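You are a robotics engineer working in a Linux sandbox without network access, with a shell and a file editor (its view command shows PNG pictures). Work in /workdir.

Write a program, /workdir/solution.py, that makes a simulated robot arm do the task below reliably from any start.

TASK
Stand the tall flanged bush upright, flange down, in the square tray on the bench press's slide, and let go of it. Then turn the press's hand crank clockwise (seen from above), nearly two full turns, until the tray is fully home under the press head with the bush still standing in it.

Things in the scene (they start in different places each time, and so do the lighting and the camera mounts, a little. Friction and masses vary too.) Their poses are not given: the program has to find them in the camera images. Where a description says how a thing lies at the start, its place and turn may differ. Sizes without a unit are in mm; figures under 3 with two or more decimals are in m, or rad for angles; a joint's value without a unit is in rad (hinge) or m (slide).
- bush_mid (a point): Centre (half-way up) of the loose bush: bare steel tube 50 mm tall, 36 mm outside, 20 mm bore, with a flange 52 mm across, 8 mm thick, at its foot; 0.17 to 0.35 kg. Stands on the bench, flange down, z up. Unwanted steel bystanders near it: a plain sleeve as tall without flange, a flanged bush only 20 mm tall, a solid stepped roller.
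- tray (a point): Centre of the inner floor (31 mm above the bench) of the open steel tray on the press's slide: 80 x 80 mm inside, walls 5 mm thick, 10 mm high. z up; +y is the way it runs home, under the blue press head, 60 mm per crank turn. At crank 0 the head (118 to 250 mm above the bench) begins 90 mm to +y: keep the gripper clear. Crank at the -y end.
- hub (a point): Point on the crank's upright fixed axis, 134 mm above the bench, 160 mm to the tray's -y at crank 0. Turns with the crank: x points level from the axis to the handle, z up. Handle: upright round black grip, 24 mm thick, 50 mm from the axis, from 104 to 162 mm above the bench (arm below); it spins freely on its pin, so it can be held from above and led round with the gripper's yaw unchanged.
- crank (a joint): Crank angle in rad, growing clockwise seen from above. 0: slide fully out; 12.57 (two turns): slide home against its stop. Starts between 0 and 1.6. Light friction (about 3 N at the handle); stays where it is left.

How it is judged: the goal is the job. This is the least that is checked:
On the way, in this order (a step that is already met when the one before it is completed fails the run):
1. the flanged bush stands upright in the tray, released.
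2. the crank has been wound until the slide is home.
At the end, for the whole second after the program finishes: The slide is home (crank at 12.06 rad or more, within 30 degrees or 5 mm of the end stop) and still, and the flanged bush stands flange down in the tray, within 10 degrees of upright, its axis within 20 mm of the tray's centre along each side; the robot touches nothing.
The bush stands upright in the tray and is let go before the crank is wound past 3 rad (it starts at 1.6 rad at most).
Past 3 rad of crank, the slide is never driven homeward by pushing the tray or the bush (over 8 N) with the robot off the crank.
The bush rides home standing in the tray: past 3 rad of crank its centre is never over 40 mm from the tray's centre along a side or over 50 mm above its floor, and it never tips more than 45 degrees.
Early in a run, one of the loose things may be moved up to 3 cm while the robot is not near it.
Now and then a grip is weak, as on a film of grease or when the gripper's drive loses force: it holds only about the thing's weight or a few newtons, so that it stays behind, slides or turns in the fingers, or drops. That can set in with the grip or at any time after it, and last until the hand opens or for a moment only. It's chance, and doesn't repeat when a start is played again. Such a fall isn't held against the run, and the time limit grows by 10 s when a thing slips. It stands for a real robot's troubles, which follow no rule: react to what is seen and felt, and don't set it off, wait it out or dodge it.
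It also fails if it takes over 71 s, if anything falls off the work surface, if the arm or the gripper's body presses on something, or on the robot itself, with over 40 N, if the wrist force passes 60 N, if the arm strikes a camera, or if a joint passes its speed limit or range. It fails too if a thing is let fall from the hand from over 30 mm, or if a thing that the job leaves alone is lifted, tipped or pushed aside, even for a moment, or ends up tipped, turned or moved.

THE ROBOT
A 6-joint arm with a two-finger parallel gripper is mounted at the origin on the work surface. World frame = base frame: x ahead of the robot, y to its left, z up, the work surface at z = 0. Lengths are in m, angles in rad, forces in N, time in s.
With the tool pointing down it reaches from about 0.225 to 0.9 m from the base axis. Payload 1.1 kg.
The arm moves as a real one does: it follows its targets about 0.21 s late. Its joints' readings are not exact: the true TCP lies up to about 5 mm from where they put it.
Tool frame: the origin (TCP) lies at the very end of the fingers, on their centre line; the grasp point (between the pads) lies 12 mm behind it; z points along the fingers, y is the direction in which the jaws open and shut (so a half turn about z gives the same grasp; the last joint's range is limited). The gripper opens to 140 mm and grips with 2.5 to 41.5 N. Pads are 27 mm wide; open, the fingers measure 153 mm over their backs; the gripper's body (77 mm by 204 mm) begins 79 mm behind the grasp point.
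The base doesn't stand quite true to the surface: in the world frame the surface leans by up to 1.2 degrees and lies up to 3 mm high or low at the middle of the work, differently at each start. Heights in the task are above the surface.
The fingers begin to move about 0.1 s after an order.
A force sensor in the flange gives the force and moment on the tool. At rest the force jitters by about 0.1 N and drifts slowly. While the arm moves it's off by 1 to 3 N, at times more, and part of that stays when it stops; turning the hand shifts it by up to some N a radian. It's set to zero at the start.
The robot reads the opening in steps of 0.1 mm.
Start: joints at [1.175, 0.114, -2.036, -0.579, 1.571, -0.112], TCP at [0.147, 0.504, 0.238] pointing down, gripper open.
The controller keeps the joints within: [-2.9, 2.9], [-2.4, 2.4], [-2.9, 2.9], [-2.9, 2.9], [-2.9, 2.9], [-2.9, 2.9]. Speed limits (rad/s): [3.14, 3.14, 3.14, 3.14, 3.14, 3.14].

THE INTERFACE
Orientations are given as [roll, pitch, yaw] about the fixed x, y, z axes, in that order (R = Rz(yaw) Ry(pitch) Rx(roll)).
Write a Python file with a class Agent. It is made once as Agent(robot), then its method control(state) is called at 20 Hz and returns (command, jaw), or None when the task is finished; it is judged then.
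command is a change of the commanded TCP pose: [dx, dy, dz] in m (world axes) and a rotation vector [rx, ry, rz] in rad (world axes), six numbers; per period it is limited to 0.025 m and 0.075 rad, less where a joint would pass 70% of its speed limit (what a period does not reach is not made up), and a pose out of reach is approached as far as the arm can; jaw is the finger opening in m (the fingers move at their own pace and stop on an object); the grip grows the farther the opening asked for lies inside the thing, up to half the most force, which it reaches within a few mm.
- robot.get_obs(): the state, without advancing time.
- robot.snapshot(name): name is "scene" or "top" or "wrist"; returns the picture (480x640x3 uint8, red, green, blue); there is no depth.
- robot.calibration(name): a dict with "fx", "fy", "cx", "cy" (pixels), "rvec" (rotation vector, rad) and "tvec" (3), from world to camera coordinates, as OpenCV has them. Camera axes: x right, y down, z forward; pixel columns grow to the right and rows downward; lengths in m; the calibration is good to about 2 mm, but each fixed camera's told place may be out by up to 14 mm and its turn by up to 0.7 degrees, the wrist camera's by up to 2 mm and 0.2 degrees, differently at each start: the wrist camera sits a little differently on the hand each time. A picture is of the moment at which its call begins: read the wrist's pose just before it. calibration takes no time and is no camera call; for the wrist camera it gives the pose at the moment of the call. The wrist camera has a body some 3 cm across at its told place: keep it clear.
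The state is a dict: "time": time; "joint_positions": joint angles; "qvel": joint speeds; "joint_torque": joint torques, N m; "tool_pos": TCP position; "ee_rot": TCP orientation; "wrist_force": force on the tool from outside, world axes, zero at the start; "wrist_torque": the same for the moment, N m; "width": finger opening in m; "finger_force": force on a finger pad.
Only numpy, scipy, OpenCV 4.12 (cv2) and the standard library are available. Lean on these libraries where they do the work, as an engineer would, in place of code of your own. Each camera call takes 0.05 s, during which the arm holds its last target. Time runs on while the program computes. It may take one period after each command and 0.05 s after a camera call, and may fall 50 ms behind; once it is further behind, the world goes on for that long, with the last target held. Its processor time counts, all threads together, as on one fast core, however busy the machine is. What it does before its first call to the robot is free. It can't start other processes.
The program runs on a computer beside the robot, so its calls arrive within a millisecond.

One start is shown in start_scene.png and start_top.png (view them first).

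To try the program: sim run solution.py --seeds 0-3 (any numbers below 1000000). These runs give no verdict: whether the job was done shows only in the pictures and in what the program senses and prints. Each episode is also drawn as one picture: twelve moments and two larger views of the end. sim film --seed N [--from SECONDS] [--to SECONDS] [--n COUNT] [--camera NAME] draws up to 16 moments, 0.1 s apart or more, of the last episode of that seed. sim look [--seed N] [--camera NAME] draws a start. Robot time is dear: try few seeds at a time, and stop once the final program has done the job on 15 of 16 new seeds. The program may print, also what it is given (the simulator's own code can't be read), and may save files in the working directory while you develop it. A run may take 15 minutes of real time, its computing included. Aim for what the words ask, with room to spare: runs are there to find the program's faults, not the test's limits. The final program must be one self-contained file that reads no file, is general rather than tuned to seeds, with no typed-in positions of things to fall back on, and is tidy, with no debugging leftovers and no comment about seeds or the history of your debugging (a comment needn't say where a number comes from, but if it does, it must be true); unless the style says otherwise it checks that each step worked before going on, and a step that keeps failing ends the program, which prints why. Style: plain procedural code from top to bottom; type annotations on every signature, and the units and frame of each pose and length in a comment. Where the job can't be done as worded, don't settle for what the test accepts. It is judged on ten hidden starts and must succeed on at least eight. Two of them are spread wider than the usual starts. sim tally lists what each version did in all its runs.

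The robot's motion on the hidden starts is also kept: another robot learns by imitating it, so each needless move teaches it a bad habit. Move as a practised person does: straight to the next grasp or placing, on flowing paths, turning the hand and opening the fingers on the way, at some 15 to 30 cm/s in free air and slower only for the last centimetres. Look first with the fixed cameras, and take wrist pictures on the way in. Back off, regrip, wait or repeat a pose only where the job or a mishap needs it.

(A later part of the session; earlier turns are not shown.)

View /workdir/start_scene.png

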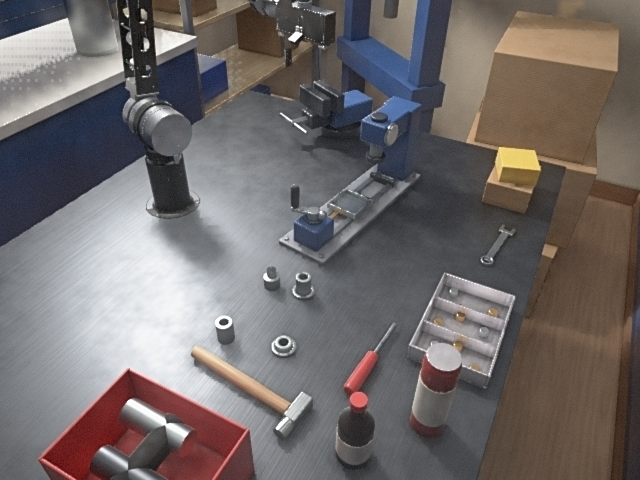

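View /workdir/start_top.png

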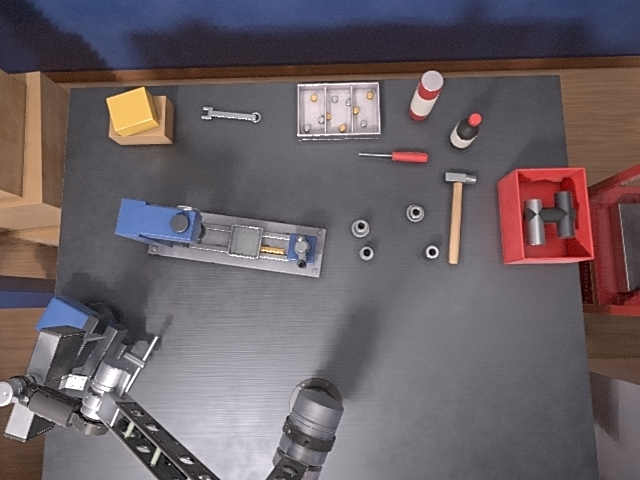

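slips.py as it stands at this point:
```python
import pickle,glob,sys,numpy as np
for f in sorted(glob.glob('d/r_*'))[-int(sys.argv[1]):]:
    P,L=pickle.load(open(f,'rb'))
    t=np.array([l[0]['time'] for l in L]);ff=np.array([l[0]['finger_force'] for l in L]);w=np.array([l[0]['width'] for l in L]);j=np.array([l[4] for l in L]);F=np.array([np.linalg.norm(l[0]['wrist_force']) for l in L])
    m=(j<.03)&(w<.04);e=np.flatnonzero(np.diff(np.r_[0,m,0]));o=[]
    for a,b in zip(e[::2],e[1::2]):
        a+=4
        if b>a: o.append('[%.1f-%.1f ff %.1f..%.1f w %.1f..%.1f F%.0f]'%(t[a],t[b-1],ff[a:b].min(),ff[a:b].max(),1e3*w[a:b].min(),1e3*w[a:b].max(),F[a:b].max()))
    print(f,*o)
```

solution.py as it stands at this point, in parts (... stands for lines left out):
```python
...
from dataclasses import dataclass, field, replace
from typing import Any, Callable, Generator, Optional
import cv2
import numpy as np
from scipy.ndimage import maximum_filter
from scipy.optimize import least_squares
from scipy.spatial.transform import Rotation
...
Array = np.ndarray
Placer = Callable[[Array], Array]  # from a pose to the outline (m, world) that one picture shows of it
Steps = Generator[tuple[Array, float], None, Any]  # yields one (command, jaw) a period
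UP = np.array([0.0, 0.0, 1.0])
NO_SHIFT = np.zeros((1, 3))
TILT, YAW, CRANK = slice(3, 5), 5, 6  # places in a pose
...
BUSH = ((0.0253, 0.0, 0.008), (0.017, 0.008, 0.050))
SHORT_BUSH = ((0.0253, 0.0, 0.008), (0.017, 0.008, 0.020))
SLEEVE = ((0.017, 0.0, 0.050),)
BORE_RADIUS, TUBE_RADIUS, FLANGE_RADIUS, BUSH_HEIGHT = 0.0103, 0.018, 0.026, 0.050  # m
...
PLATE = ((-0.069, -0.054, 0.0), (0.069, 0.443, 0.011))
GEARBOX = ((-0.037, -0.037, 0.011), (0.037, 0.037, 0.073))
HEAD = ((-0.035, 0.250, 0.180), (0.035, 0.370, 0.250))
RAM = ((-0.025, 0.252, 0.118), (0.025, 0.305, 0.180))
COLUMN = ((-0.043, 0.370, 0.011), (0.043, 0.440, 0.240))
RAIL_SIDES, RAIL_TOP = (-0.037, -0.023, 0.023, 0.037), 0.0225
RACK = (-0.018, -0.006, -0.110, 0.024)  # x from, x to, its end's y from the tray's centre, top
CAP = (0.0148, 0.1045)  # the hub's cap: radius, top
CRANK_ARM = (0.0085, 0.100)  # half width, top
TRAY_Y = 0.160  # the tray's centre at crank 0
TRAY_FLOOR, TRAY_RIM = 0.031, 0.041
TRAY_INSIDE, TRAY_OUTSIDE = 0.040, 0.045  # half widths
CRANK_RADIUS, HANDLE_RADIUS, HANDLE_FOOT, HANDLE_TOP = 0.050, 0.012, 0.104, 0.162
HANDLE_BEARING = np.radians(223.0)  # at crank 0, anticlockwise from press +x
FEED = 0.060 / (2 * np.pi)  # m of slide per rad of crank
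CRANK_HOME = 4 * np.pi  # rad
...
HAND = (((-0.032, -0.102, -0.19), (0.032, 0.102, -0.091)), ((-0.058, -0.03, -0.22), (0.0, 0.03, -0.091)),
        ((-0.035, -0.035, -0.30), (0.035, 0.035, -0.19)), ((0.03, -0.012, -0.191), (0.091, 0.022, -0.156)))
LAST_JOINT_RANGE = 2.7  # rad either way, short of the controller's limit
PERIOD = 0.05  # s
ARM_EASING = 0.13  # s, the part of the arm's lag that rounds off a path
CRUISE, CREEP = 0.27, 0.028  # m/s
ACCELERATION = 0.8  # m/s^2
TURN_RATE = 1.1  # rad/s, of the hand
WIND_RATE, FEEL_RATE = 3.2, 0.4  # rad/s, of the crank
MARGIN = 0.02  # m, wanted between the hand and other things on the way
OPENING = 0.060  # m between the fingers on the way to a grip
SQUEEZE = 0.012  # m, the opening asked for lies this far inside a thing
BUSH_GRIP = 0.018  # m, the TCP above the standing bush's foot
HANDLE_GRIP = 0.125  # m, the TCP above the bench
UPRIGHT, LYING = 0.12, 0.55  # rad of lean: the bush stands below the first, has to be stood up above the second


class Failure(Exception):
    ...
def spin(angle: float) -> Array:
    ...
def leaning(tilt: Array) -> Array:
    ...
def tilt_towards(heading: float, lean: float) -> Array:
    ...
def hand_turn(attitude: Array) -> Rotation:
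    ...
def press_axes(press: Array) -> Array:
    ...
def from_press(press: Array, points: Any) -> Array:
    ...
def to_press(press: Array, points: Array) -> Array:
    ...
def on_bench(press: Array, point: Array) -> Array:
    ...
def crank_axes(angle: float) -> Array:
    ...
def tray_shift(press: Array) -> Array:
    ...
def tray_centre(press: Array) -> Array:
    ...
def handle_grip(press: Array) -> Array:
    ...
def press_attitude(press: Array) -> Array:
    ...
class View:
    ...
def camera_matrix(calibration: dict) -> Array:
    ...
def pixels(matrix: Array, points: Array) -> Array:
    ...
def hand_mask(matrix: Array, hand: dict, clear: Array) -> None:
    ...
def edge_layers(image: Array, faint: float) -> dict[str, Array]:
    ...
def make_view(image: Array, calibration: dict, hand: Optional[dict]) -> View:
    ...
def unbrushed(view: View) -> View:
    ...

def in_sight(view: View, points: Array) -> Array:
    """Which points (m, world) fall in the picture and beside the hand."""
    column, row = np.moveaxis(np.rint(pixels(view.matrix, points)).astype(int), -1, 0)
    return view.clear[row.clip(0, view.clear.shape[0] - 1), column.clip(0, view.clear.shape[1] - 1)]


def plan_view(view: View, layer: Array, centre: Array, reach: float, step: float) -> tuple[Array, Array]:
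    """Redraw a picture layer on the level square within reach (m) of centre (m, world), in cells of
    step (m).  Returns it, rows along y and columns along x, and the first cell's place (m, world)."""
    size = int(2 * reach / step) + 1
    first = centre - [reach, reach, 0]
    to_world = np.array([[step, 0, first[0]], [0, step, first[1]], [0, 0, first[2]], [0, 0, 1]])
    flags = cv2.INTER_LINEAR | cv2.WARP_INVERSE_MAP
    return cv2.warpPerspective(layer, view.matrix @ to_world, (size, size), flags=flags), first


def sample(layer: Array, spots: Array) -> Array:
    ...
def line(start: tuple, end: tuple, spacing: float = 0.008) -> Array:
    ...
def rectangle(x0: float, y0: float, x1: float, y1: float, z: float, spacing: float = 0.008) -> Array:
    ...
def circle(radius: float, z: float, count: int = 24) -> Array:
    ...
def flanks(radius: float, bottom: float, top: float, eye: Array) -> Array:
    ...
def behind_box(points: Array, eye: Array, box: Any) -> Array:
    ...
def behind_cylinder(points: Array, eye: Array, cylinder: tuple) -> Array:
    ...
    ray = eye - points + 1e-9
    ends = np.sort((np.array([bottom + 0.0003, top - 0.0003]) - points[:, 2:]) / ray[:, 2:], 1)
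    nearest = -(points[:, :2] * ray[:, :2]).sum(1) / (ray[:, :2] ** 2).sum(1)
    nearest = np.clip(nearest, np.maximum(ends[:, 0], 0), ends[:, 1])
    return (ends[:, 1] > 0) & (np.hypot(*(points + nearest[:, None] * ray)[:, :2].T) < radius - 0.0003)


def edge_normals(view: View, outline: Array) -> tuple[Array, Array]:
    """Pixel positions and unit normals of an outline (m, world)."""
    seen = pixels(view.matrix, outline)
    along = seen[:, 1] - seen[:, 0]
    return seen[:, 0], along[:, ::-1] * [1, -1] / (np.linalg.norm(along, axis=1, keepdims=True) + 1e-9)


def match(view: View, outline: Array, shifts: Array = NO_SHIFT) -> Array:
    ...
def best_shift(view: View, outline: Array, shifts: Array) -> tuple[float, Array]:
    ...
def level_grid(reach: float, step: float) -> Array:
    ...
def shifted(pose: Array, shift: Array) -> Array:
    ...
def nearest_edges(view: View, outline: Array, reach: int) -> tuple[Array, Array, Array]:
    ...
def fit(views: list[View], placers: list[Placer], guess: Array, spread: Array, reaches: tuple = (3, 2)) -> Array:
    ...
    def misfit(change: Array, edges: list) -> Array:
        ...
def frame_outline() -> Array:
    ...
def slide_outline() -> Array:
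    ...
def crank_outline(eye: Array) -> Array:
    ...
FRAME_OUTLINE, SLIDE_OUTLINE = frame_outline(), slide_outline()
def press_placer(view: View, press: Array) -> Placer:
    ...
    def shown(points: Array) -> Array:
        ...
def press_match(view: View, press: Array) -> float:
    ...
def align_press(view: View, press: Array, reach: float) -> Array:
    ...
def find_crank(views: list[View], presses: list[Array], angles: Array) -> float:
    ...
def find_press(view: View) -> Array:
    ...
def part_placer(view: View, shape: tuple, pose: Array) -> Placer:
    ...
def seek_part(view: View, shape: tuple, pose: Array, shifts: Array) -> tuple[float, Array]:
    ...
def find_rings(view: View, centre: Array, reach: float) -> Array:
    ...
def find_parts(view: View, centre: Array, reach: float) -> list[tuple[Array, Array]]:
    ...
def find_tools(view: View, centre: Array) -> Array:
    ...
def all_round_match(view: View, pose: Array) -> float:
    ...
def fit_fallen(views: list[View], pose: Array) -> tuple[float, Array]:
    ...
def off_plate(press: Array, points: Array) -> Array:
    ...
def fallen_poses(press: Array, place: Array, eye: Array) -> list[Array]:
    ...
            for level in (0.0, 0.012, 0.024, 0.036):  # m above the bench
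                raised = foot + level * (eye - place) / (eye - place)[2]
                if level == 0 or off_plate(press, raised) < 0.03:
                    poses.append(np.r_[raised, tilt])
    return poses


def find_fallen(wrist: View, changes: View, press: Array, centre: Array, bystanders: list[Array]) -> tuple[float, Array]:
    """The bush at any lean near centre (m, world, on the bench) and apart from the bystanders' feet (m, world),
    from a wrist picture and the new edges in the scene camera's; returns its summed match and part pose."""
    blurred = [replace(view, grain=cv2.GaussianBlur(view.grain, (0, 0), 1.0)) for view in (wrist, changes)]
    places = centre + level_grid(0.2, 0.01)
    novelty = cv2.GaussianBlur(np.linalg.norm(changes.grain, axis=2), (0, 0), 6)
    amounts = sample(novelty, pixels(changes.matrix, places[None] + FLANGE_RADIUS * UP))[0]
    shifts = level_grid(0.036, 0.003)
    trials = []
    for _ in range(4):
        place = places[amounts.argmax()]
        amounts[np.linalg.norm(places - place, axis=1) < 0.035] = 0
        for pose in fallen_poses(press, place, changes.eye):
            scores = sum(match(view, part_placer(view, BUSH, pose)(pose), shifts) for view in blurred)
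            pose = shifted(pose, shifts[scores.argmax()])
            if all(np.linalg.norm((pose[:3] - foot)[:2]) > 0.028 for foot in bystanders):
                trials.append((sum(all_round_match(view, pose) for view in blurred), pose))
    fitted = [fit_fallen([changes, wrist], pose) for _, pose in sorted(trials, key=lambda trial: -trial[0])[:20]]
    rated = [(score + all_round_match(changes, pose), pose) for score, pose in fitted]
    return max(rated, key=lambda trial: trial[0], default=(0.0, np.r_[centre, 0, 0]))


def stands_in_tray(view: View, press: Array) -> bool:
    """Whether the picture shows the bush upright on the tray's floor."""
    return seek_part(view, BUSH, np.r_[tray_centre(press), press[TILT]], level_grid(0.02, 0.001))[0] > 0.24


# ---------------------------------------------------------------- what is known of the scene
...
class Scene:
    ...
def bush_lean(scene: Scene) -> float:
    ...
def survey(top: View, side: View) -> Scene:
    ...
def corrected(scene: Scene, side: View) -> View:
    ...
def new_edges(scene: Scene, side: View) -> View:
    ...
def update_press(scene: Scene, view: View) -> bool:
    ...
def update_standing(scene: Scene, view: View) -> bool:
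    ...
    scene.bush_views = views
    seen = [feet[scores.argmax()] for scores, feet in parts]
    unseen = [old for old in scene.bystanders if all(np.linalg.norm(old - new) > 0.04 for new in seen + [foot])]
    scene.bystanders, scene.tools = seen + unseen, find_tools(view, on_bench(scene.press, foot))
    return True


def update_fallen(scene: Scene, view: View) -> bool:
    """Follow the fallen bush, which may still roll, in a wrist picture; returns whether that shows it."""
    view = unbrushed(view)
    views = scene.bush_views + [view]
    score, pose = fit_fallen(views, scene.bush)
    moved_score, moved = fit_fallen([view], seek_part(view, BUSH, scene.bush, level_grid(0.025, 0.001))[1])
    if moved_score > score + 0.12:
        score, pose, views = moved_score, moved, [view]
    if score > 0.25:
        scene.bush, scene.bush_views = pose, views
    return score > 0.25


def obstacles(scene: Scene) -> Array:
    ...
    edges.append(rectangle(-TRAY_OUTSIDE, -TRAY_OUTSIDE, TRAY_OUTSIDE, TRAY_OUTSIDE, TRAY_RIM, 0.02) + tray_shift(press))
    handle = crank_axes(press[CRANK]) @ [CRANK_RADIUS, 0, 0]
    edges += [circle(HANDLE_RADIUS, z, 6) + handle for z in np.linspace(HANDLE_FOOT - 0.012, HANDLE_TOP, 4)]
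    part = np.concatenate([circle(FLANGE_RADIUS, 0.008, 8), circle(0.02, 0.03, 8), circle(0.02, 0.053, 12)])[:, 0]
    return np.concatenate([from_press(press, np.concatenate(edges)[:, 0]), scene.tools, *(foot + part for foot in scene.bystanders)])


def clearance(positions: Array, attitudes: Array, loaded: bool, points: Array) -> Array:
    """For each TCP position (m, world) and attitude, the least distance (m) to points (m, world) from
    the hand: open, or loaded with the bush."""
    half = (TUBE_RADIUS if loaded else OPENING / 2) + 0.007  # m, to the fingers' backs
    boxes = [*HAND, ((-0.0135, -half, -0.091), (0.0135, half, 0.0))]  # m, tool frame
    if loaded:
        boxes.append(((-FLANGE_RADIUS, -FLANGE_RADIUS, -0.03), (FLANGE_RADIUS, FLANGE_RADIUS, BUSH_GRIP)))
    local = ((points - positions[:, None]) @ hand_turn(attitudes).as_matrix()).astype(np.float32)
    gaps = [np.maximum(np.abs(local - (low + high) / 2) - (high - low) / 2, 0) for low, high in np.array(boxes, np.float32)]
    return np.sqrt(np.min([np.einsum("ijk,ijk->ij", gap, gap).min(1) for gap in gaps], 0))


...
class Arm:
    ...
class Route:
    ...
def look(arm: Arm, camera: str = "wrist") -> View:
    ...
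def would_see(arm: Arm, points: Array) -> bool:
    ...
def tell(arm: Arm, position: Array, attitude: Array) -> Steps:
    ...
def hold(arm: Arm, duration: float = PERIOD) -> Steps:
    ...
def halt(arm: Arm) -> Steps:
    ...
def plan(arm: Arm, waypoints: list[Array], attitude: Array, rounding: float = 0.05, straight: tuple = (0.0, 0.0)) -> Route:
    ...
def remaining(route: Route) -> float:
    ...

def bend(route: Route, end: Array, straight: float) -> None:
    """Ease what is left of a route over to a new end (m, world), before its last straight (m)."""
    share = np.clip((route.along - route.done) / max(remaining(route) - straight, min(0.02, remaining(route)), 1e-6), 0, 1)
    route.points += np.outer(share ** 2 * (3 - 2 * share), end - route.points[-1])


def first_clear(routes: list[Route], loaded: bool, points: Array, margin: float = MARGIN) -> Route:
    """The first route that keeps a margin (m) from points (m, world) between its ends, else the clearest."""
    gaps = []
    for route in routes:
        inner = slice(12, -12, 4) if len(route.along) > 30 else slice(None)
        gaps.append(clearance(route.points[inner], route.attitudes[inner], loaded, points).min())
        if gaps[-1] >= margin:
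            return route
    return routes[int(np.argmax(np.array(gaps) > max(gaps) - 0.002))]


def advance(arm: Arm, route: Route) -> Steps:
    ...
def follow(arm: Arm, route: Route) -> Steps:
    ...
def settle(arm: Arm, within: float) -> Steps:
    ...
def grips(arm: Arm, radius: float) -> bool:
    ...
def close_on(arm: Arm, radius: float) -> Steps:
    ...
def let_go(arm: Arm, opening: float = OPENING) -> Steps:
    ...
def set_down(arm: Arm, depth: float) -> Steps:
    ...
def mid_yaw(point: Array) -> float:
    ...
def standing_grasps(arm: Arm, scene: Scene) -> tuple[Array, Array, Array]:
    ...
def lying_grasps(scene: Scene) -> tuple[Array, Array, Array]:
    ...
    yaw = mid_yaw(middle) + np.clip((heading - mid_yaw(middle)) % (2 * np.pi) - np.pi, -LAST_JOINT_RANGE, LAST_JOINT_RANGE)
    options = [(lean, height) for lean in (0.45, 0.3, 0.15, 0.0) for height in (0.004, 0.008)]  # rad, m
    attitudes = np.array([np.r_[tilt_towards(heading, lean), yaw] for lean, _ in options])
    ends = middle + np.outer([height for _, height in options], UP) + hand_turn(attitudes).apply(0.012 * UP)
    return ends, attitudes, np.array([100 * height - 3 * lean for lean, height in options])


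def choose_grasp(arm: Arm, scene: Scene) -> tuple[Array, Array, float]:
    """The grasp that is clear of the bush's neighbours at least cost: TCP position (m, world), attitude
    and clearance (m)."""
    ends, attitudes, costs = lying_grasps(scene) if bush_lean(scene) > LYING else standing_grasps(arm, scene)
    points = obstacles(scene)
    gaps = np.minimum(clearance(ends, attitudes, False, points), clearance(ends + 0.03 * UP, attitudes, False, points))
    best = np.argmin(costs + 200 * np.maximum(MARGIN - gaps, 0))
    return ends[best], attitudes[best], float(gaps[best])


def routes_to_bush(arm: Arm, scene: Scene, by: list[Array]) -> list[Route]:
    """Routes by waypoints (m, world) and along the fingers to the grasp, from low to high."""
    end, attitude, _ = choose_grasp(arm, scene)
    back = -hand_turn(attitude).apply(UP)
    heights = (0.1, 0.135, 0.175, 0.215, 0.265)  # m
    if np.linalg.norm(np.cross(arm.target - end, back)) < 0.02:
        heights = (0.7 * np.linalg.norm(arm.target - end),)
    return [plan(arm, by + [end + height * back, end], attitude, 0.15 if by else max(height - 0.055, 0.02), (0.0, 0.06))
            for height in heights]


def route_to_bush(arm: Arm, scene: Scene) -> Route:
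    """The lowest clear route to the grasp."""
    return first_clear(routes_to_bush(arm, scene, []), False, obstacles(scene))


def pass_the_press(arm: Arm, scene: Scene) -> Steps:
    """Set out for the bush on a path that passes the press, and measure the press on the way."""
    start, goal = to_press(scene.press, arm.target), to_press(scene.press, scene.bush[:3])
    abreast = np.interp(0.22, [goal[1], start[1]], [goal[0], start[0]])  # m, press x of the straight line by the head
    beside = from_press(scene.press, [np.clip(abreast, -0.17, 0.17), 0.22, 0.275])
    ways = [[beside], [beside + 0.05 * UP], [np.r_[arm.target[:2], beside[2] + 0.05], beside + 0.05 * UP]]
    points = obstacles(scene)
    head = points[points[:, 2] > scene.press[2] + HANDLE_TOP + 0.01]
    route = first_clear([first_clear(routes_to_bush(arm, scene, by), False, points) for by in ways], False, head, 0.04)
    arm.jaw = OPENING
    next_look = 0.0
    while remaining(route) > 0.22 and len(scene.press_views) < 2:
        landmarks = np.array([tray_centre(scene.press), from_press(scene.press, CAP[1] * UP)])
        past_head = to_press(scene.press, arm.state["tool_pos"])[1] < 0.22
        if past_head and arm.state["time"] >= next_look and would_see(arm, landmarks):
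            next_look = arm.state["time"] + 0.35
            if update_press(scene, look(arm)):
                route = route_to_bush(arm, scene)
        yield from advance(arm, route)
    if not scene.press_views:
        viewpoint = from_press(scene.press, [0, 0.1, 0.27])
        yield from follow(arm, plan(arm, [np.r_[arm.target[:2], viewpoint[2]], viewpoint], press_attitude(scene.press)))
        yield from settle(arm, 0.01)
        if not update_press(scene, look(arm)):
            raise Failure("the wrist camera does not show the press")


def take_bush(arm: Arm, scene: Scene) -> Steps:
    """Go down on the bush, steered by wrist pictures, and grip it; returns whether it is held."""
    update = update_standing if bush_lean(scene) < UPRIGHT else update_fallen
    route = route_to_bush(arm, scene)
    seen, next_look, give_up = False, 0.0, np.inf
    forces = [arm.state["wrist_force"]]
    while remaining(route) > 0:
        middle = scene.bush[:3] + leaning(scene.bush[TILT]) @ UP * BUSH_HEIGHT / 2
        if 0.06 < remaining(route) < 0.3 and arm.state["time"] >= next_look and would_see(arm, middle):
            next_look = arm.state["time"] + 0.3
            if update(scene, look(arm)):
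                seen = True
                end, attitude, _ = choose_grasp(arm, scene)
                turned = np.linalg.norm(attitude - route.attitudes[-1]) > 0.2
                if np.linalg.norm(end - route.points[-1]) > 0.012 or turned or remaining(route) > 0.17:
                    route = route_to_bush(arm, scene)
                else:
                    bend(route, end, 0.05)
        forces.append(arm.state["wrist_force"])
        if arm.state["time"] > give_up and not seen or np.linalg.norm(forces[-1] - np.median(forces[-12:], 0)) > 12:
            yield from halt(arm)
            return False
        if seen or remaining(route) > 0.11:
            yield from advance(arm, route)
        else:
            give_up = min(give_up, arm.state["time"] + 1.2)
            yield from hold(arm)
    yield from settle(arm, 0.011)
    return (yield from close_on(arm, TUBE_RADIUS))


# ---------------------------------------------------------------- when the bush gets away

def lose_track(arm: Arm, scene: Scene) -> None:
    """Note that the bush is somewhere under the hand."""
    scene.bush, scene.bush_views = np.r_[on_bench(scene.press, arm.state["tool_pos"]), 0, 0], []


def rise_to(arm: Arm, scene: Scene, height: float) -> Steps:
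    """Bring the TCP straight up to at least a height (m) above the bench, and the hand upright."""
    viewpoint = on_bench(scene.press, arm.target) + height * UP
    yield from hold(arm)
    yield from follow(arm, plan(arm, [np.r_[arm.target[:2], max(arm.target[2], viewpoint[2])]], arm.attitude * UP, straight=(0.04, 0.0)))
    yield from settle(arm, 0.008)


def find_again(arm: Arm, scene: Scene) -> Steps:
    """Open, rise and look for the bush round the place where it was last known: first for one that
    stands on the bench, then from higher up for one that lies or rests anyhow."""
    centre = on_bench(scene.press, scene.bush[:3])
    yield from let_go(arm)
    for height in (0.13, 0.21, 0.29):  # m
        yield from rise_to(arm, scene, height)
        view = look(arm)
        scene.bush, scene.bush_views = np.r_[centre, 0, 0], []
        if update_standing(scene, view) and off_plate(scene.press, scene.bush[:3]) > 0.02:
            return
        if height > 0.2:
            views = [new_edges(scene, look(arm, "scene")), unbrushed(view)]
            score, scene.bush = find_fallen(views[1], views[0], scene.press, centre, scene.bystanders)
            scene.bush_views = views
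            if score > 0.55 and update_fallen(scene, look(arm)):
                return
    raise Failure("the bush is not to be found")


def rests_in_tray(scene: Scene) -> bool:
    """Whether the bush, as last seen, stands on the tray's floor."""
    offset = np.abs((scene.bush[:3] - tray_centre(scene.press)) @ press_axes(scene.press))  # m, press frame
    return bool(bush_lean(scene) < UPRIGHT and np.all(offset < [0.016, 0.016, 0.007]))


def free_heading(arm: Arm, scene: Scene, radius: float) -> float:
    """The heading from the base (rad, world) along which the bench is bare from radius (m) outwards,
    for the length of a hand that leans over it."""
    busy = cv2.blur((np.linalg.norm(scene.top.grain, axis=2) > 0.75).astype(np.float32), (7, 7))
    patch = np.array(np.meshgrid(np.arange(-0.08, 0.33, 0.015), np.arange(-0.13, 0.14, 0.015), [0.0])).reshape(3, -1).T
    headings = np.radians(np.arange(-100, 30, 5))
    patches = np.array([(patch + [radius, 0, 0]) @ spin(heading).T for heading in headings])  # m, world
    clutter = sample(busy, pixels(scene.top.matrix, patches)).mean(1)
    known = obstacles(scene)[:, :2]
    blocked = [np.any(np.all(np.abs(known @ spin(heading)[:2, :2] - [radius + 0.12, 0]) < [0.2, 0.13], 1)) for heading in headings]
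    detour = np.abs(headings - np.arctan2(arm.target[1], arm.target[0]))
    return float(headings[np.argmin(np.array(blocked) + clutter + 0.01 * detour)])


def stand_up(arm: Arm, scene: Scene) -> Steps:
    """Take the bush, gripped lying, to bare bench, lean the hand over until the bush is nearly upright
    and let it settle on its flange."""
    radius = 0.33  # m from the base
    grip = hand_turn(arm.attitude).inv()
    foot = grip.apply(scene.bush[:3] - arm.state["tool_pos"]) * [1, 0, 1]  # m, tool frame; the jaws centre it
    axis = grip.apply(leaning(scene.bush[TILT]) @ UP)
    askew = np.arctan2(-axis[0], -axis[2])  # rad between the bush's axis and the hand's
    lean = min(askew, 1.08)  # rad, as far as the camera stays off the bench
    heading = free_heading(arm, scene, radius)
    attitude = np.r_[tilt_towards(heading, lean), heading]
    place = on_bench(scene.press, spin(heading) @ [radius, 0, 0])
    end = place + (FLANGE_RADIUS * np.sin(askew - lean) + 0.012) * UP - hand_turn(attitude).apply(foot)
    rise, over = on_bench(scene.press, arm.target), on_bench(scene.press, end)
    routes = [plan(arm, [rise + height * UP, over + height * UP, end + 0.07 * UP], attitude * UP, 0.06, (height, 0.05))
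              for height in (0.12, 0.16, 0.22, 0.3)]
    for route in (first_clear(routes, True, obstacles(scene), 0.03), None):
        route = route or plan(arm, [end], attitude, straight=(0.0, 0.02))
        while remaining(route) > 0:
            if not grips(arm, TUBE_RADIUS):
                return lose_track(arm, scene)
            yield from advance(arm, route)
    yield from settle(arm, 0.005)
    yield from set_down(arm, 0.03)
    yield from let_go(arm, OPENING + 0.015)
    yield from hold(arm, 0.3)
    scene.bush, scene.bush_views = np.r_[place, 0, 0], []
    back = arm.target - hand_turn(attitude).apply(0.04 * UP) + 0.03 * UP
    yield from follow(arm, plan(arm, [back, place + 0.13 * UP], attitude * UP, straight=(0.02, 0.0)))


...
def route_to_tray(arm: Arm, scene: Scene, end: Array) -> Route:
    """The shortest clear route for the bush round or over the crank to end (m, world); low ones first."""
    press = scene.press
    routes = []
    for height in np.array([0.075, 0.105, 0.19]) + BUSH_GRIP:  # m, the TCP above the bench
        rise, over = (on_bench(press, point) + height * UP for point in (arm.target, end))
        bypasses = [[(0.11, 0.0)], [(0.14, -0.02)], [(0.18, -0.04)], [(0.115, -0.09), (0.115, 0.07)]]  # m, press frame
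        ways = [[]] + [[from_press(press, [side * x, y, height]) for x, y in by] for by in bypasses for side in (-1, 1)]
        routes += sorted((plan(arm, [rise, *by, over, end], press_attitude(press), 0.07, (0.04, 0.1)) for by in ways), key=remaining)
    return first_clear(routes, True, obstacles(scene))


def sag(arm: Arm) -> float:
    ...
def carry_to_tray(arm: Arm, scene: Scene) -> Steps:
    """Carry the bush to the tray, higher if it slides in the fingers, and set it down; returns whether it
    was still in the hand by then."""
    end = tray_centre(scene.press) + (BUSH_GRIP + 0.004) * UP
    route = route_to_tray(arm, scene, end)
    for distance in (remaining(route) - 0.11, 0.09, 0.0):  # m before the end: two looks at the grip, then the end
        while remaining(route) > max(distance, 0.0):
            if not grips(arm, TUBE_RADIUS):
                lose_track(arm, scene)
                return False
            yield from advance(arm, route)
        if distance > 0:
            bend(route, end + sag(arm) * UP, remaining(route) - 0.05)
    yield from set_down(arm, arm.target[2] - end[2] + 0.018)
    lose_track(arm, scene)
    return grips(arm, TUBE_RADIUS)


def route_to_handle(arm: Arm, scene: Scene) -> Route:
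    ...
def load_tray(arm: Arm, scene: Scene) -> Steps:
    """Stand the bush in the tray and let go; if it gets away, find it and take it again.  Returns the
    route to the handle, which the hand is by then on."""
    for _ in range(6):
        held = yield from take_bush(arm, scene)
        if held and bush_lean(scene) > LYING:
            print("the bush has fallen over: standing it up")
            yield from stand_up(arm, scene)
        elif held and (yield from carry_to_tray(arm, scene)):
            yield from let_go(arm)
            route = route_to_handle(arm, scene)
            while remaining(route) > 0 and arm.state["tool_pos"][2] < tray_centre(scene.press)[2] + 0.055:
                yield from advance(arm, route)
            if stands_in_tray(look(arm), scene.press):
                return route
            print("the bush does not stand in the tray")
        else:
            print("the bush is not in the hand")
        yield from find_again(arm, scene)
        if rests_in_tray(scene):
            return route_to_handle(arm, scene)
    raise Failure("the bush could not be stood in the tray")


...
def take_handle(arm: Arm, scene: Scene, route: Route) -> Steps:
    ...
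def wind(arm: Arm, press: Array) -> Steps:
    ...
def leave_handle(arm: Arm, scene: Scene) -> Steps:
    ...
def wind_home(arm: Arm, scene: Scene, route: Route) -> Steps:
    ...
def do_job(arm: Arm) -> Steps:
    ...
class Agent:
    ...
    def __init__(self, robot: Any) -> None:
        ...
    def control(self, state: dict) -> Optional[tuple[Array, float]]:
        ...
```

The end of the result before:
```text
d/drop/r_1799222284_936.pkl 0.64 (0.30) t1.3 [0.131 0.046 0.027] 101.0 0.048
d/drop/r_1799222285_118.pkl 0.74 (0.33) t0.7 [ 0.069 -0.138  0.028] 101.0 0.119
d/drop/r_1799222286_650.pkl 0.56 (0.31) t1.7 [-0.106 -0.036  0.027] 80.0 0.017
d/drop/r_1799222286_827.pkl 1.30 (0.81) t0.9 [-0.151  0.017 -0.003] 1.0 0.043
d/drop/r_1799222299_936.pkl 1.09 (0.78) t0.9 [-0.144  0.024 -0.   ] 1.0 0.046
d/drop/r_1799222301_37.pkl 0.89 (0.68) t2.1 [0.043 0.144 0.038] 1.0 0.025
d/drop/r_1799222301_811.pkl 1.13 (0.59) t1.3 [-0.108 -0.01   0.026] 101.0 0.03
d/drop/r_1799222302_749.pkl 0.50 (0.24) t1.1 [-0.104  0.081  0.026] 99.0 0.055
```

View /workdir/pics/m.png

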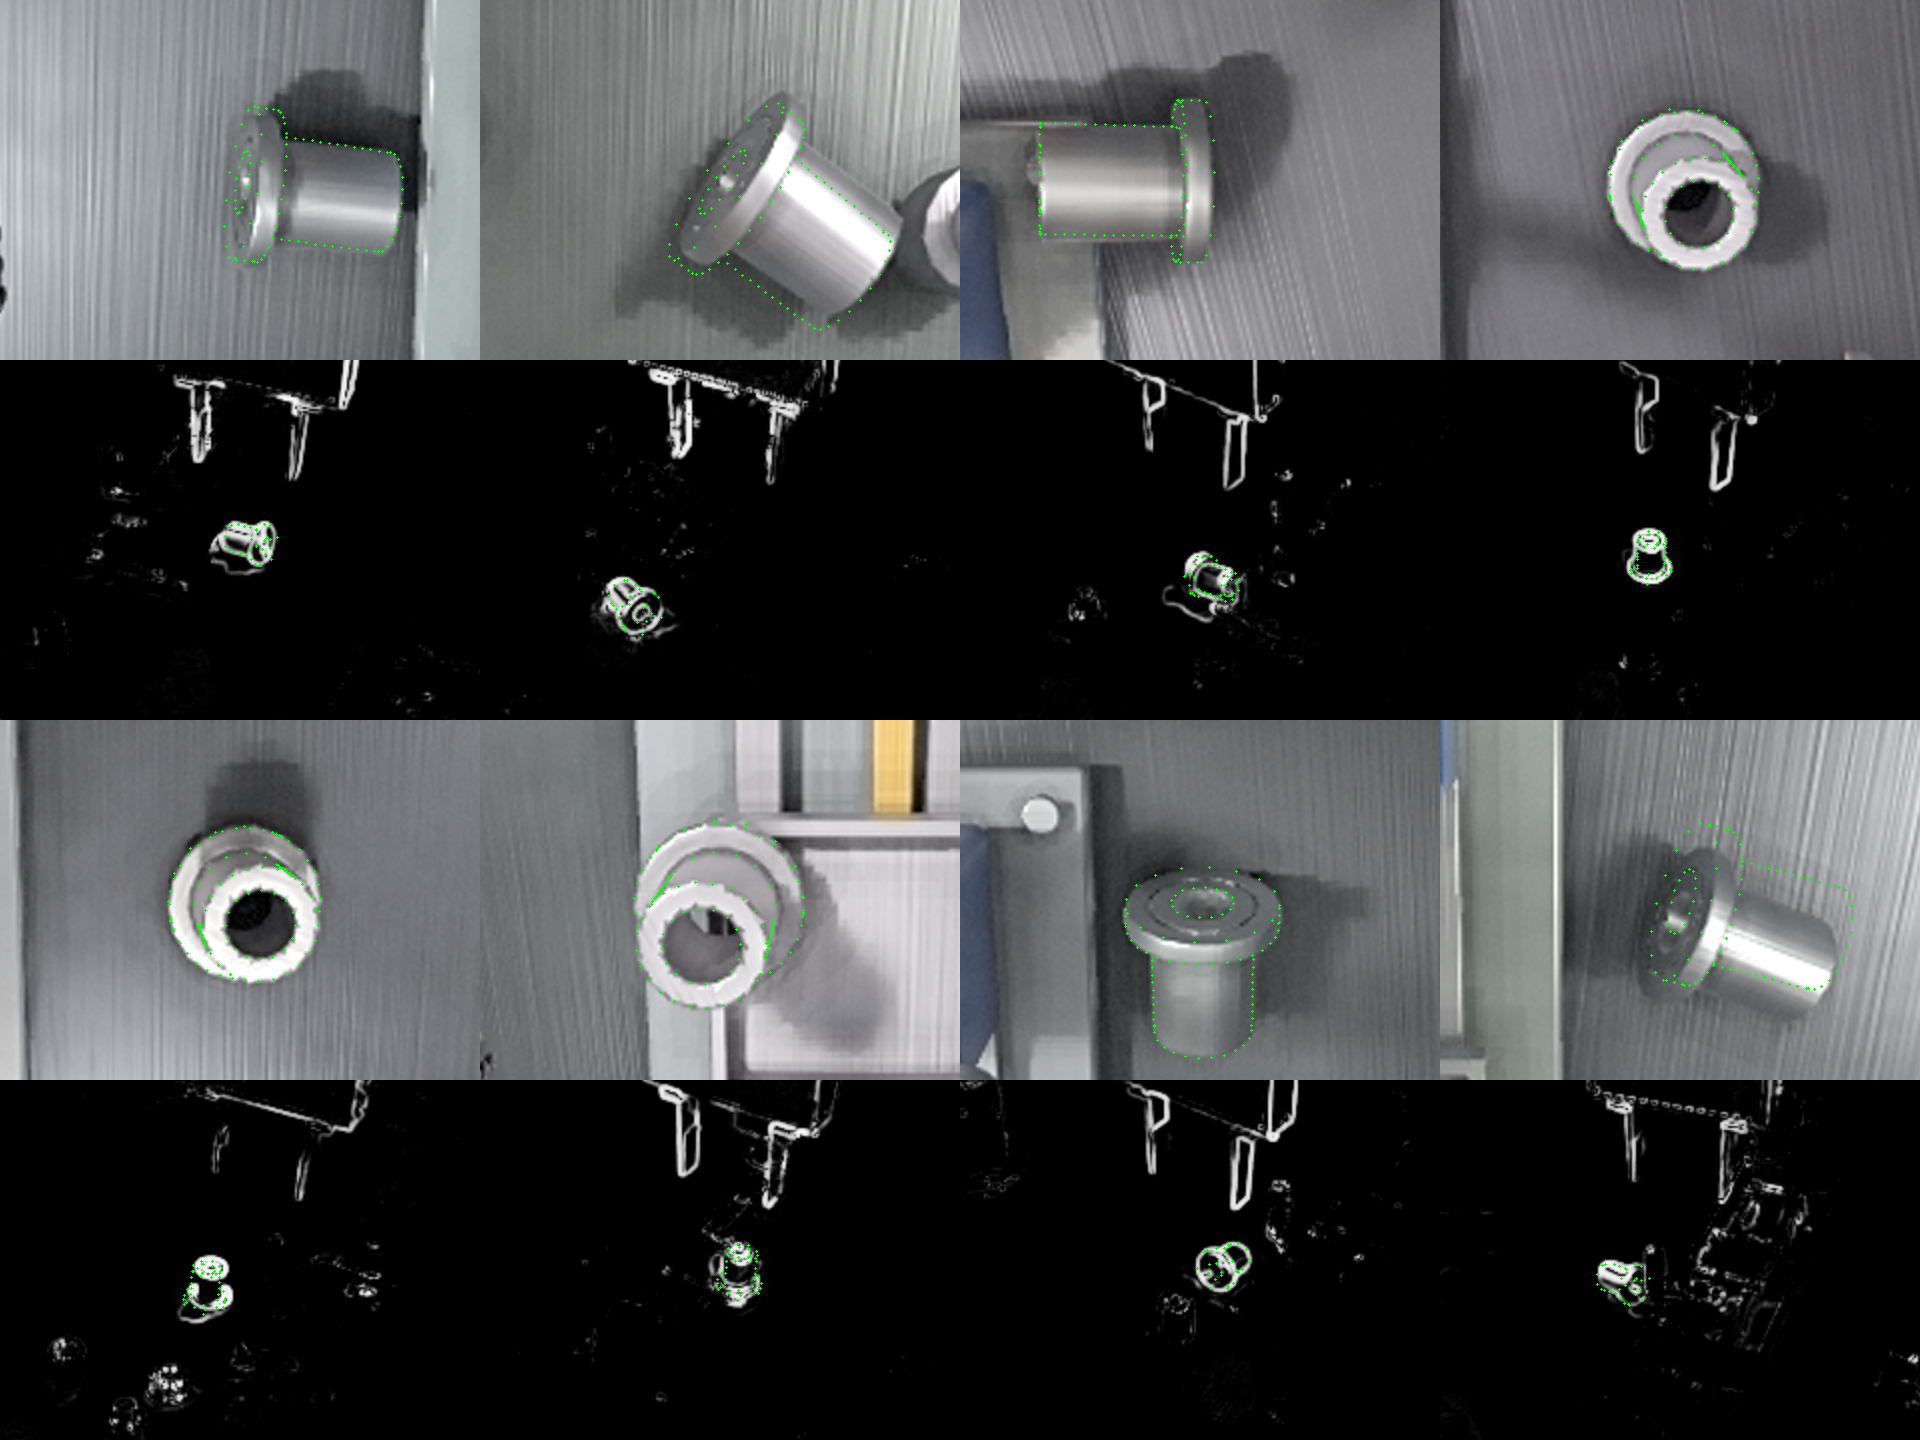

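```bash
cd /workdir; python3 - <<'E'
s=open('solution.py').read()
def rep(a,b,n=1):
    global s
    assert s.count(a)>=1,a
    s=s.replace(a,b)
rep('''def clearance(positions: Array, attitudes: Array, loaded: bool, points: Array) -> Array:
    """For each TCP position (m, world) and attitude, the least distance (m) to points (m, world) from
    the hand: open, or loaded with the bush."""
    half = (TUBE_RADIUS if loaded else OPENING / 2) + 0.007  # m, to the fingers' backs''','''def clearance(positions: Array, attitudes: Array, jaw: float, points: Array) -> Array:
    """For each TCP position (m, world) and attitude, the least distance (m) from the hand to points
    (m, world).  A commanded opening jaw (m) narrower than the tube means that the bush is in the hand."""
    half = max(jaw / 2, TUBE_RADIUS) + 0.007  # m, to the fingers' backs''')
rep("    if loaded:\n","    if jaw < 2 * TUBE_RADIUS:\n")
rep("def first_clear(routes: list[Route], loaded: bool, points","def first_clear(arm: Arm, routes: list[Route], points")
rep("route.attitudes[inner], loaded, points","route.attitudes[inner], arm.jaw, points")
rep("clearance(ends, attitudes, False, points), clearance(ends + 0.03 * UP, attitudes, False, points)","clearance(ends, attitudes, arm.jaw, points), clearance(ends + 0.03 * UP, attitudes, arm.jaw, points)")
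rep("first_clear(routes_to_bush(arm, scene, []), False, obstacles","first_clear(arm, routes_to_bush(arm, scene, []), obstacles")
rep("""    route = first_clear([first_clear(routes_to_bush(arm, scene, by), False, points) for by in ways], False, head, 0.04)
    arm.jaw = OPENING
""","""    arm.jaw = OPENING
    route = first_clear(arm, [first_clear(arm, routes_to_bush(arm, scene, by), points) for by in ways], head, 0.04)
""")
rep("first_clear(routes, True, obstacles","first_clear(arm, routes, obstacles")
rep("-> tuple[Array, Array, float]:\n    \"\"\"The grasp that is clear of the bush's neighbours at least cost: TCP position (m, world), attitude\n    and clearance (m).\"\"\"","-> tuple[Array, Array]:\n    \"\"\"The grasp that is clear of the bush's neighbours at least cost: TCP position (m, world) and attitude.\"\"\"")
rep(", float(gaps[best])","");rep("end, attitude, _ = choose","end, attitude = choose")
rep("""else update_fallen
""","""else update_fallen
    arm.jaw = WIDE_OPENING if bush_lean(scene) > LYING else OPENING
""")
rep("let_go(arm, OPENING + 0.015)","let_go(arm, WIDE_OPENING)")
rep("OPENING = 0.060  # m between the fingers on the way to a grip","OPENING, WIDE_OPENING = 0.060, 0.072  # m between the fingers on the way to a grip; wide for a lying bush")
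rep("score > 0.55 and","score > 0.44 and");rep("score > 0.25","score > 0.18")
rep("""    for route in (first_clear(arm, routes, obstacles(scene), 0.03), None):
        route = route or plan(arm, [end], attitude, straight=(0.0, 0.02))
        while remaining(route) > 0:
            if not grips(arm, TUBE_RADIUS):
                return lose_track(arm, scene)
            yield from advance(arm, route)
""","""    if not (yield from carry(arm, scene, first_clear(arm, routes, obstacles(scene), 0.03), 0.0)):
        return
    if not (yield from carry(arm, scene, plan(arm, [end], attitude, straight=(0.0, 0.02)), 0.0)):
        return
""")
rep('''def rise_to(''','''def carry(arm: Arm, scene: Scene, route: Route, until: float) -> Steps:
    """Follow a route with the bush until a distance (m) before its end; returns False if the bush is lost."""
    while remaining(route) > until:
        if not grips(arm, TUBE_RADIUS):
            lose_track(arm, scene)
            return False
        yield from advance(arm, route)
    return True


def rise_to(''')
rep("""    for distance in (remaining(route) - 0.11, 0.09, 0.0):  # m before the end: two looks at the grip, then the end
        while remaining(route) > max(distance, 0.0):
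            if not grips(arm, TUBE_RADIUS):
                lose_track(arm, scene)
                return False
            yield from advance(arm, route)
        if distance > 0:
            bend(route, end + sag(arm) * UP, remaining(route) - 0.05)
""","""    for distance in (max(remaining(route) - 0.11, 0.09), 0.09):  # m before the end
        if not (yield from carry(arm, scene, route, distance)):
            return False
        bend(route, end + sag(arm) * UP, remaining(route) - 0.05)
    if not (yield from carry(arm, scene, route, 0.0)):
        return False
""")
open('solution.py','w').write(s)
E
cat > hooks.py <<'E'

def _wrap(name,fmt):
    f=globals()[name]
    def g(*a,**k):
        r=f(*a,**k);print(' ',name,fmt(r,a));return r
    globals()[name]=g
_wrap('sag',lambda r,a:round(r*1e3,1))
_wrap('find_fallen',lambda r,a:(round(r[0],2),to_press(a[2],r[1][:3]).round(3),r[1][3:].round(2)))
_wrap('update_fallen',lambda r,a:(r,to_press(a[0].press,a[0].bush[:3]).round(3),a[0].bush[3:].round(2)))
_wrap('free_heading',lambda r,a:round(r,2))
_wrap('stands_in_tray',lambda r,a:(lambda x:(round(x[0],2),(1e3*(x[1][:3]-tray_centre(a[1]))[:2]).round().tolist()))(seek_part(a[0], BUSH, np.r_[tray_centre(a[1]), a[1][TILT]], level_grid(0.02, 0.001))))
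E
cat > go.sh <<'E'
#!/bin/bash
# go.sh seeds [extra files]
s=$1; shift
cat solution.py hooks.py devtail.py "$@" > dev.py
sim run dev.py --seeds $s | grep -v "drawn\|printed" | sed 's/  peaks.*limit): /    /' | cut -c1-170 | awk '/^seed/{printf "\n%s",$0;next}{gsub(/^ +/,"");printf " | %s",$0}END{print ""}'
E
chmod +x go.sh; mkdir -p d/old; mv d/r_* d/old/; ./go.sh 33,37,41,42,43,44,45,46; python3 slips.py 8
```

```text

seed 33: ran (16.32 s, 0.12 s of it while the program computed) | {'wrist_N': 17.52, 'joint_speed': 0.29} | sag 2.0 | sag 0.0 | stands_in_tray (0.37, [2.0, 2.0]) | stands_in_tray (0.25, [1.0, -2.0]) | done: the bush stands in the tray and the crank is at 12.54 rad | /workdir/d/r_1799223071_228.pkl
seed 37: ran (15.78 s, 0.13 s of it while the program computed) | {'wrist_N': 17.95, 'joint_speed': 0.28} | sag 0.0 | sag 1.0 | stands_in_tray (0.47, [2.0, 2.0]) | stands_in_tray (0.25, [-1.0, 1.0]) | done: the bush stands in the tray and the crank is at 12.53 rad | /workdir/d/r_1799223064_610.pkl
seed 41: ran (18.02 s, 0.12 s of it while the program computed) | {'wrist_N': 21.77, 'joint_speed': 0.39} | sag 0.0 | sag 0.0 | stands_in_tray (0.47, [3.0, 1.0]) | stands_in_tray (0.27, [4.0, -15.0]) | done: the bush stands in the tray and the crank is at 12.55 rad | /workdir/d/r_1799223067_602.pkl
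seed 42: ran (15.82 s, 0.12 s of it while the program computed) | {'wrist_N': 21.44, 'joint_speed': 0.22} | sag 6.0 | sag 5.0 | stands_in_tray (0.5, [4.0, 1.0]) | stands_in_tray (0.25, [-5.0, 10.0]) | done: the bush stands in the tray and the crank is at 12.54 rad | /workdir/d/r_1799223065_463.pkl
seed 43: ran (16.07 s, 0.12 s of it while the program computed) | {'wrist_N': 20.08, 'joint_speed': 0.35} | sag 2.0 | sag 1.0 | stands_in_tray (0.39, [2.0, 0.0]) | stands_in_tray (0.15, [-7.0, 18.0]) | giving up: the slide is home, but the scene camera does not show the bush standing in the tray | /workdir/d/r_1799223094_107.pkl
seed 44: ran (18.02 s, 0.12 s of it while the program computed) | {'wrist_N': 25.2, 'joint_speed': 0.32} | sag 2.0 | sag 1.0 | stands_in_tray (0.5, [4.0, 2.0]) | stands_in_tray (0.26, [4.0, -1.0]) | done: the bush stands in the tray and the crank is at 12.54 rad | /workdir/d/r_1799223094_429.pkl
seed 45: ran (18.93 s, 0.13 s of it while the program computed) | {'wrist_N': 21.99, 'joint_speed': 0.27} | the bush is not in the hand | sag 2.0 | sag 2.0 | stands_in_tray (0.41, [3.0, 0.0]) | stands_in_tray (0.32, [-1.0, 4.0]) | done: the bush stands in the tray and the crank is at 12.53 rad | /workdir/d/r_1799223113_83.pkl
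seed 46: ran (16.73 s, 0.13 s of it while the program computed) | {'wrist_N': 20.01, 'joint_speed': 0.26} | sag 1.0 | sag 1.0 | stands_in_tray (0.37, [3.0, 0.0]) | stands_in_tray (0.25, [2.0, -7.0]) | done: the bush stands in the tray and the crank is at 12.54 rad | /workdir/d/r_1799223094_259.pkl | 8 run
d/r_1799223064_610.pkl [4.0-6.5 ff 20.7..20.8 w 35.0..35.1 F11] [8.7-13.4 ff 20.7..20.8 w 22.6..22.6 F22]
d/r_1799223065_463.pkl [4.4-7.1 ff 20.7..20.8 w 35.7..35.7 F10] [9.1-13.5 ff 20.7..20.8 w 22.6..22.6 F19]
d/r_1799223067_602.pkl [6.8-9.4 ff 20.7..20.8 w 35.7..35.7 F9] [11.4-15.7 ff 20.7..20.8 w 22.6..22.8 F19]
d/r_1799223071_228.pkl [4.6-7.4 ff 20.7..20.8 w 35.3..35.3 F7] [9.5-14.0 ff 20.7..20.8 w 22.6..22.6 F17]
d/r_1799223094_107.pkl [5.9-7.6 ff 20.7..20.8 w 36.1..36.1 F9] [9.6-13.7 ff 20.7..20.8 w 22.6..22.6 F14]
d/r_1799223094_259.pkl [4.9-7.7 ff 20.7..20.8 w 36.0..36.0 F7] [9.9-14.4 ff 20.7..20.8 w 22.6..22.6 F20]
d/r_1799223094_429.pkl [6.9-9.2 ff 20.7..20.8 w 35.6..35.6 F15] [11.3-15.7 ff 20.7..20.8 w 22.6..22.6 F21]
d/r_1799223113_83.pkl [4.5-4.8 ff 0.0..20.7 w 31.5..36.3 F7] [7.0-10.2 ff 20.7..20.8 w 34.4..34.4 F14] [12.2-16.6 ff 20.7..20.8 w 22.6..22.6 F19]
```

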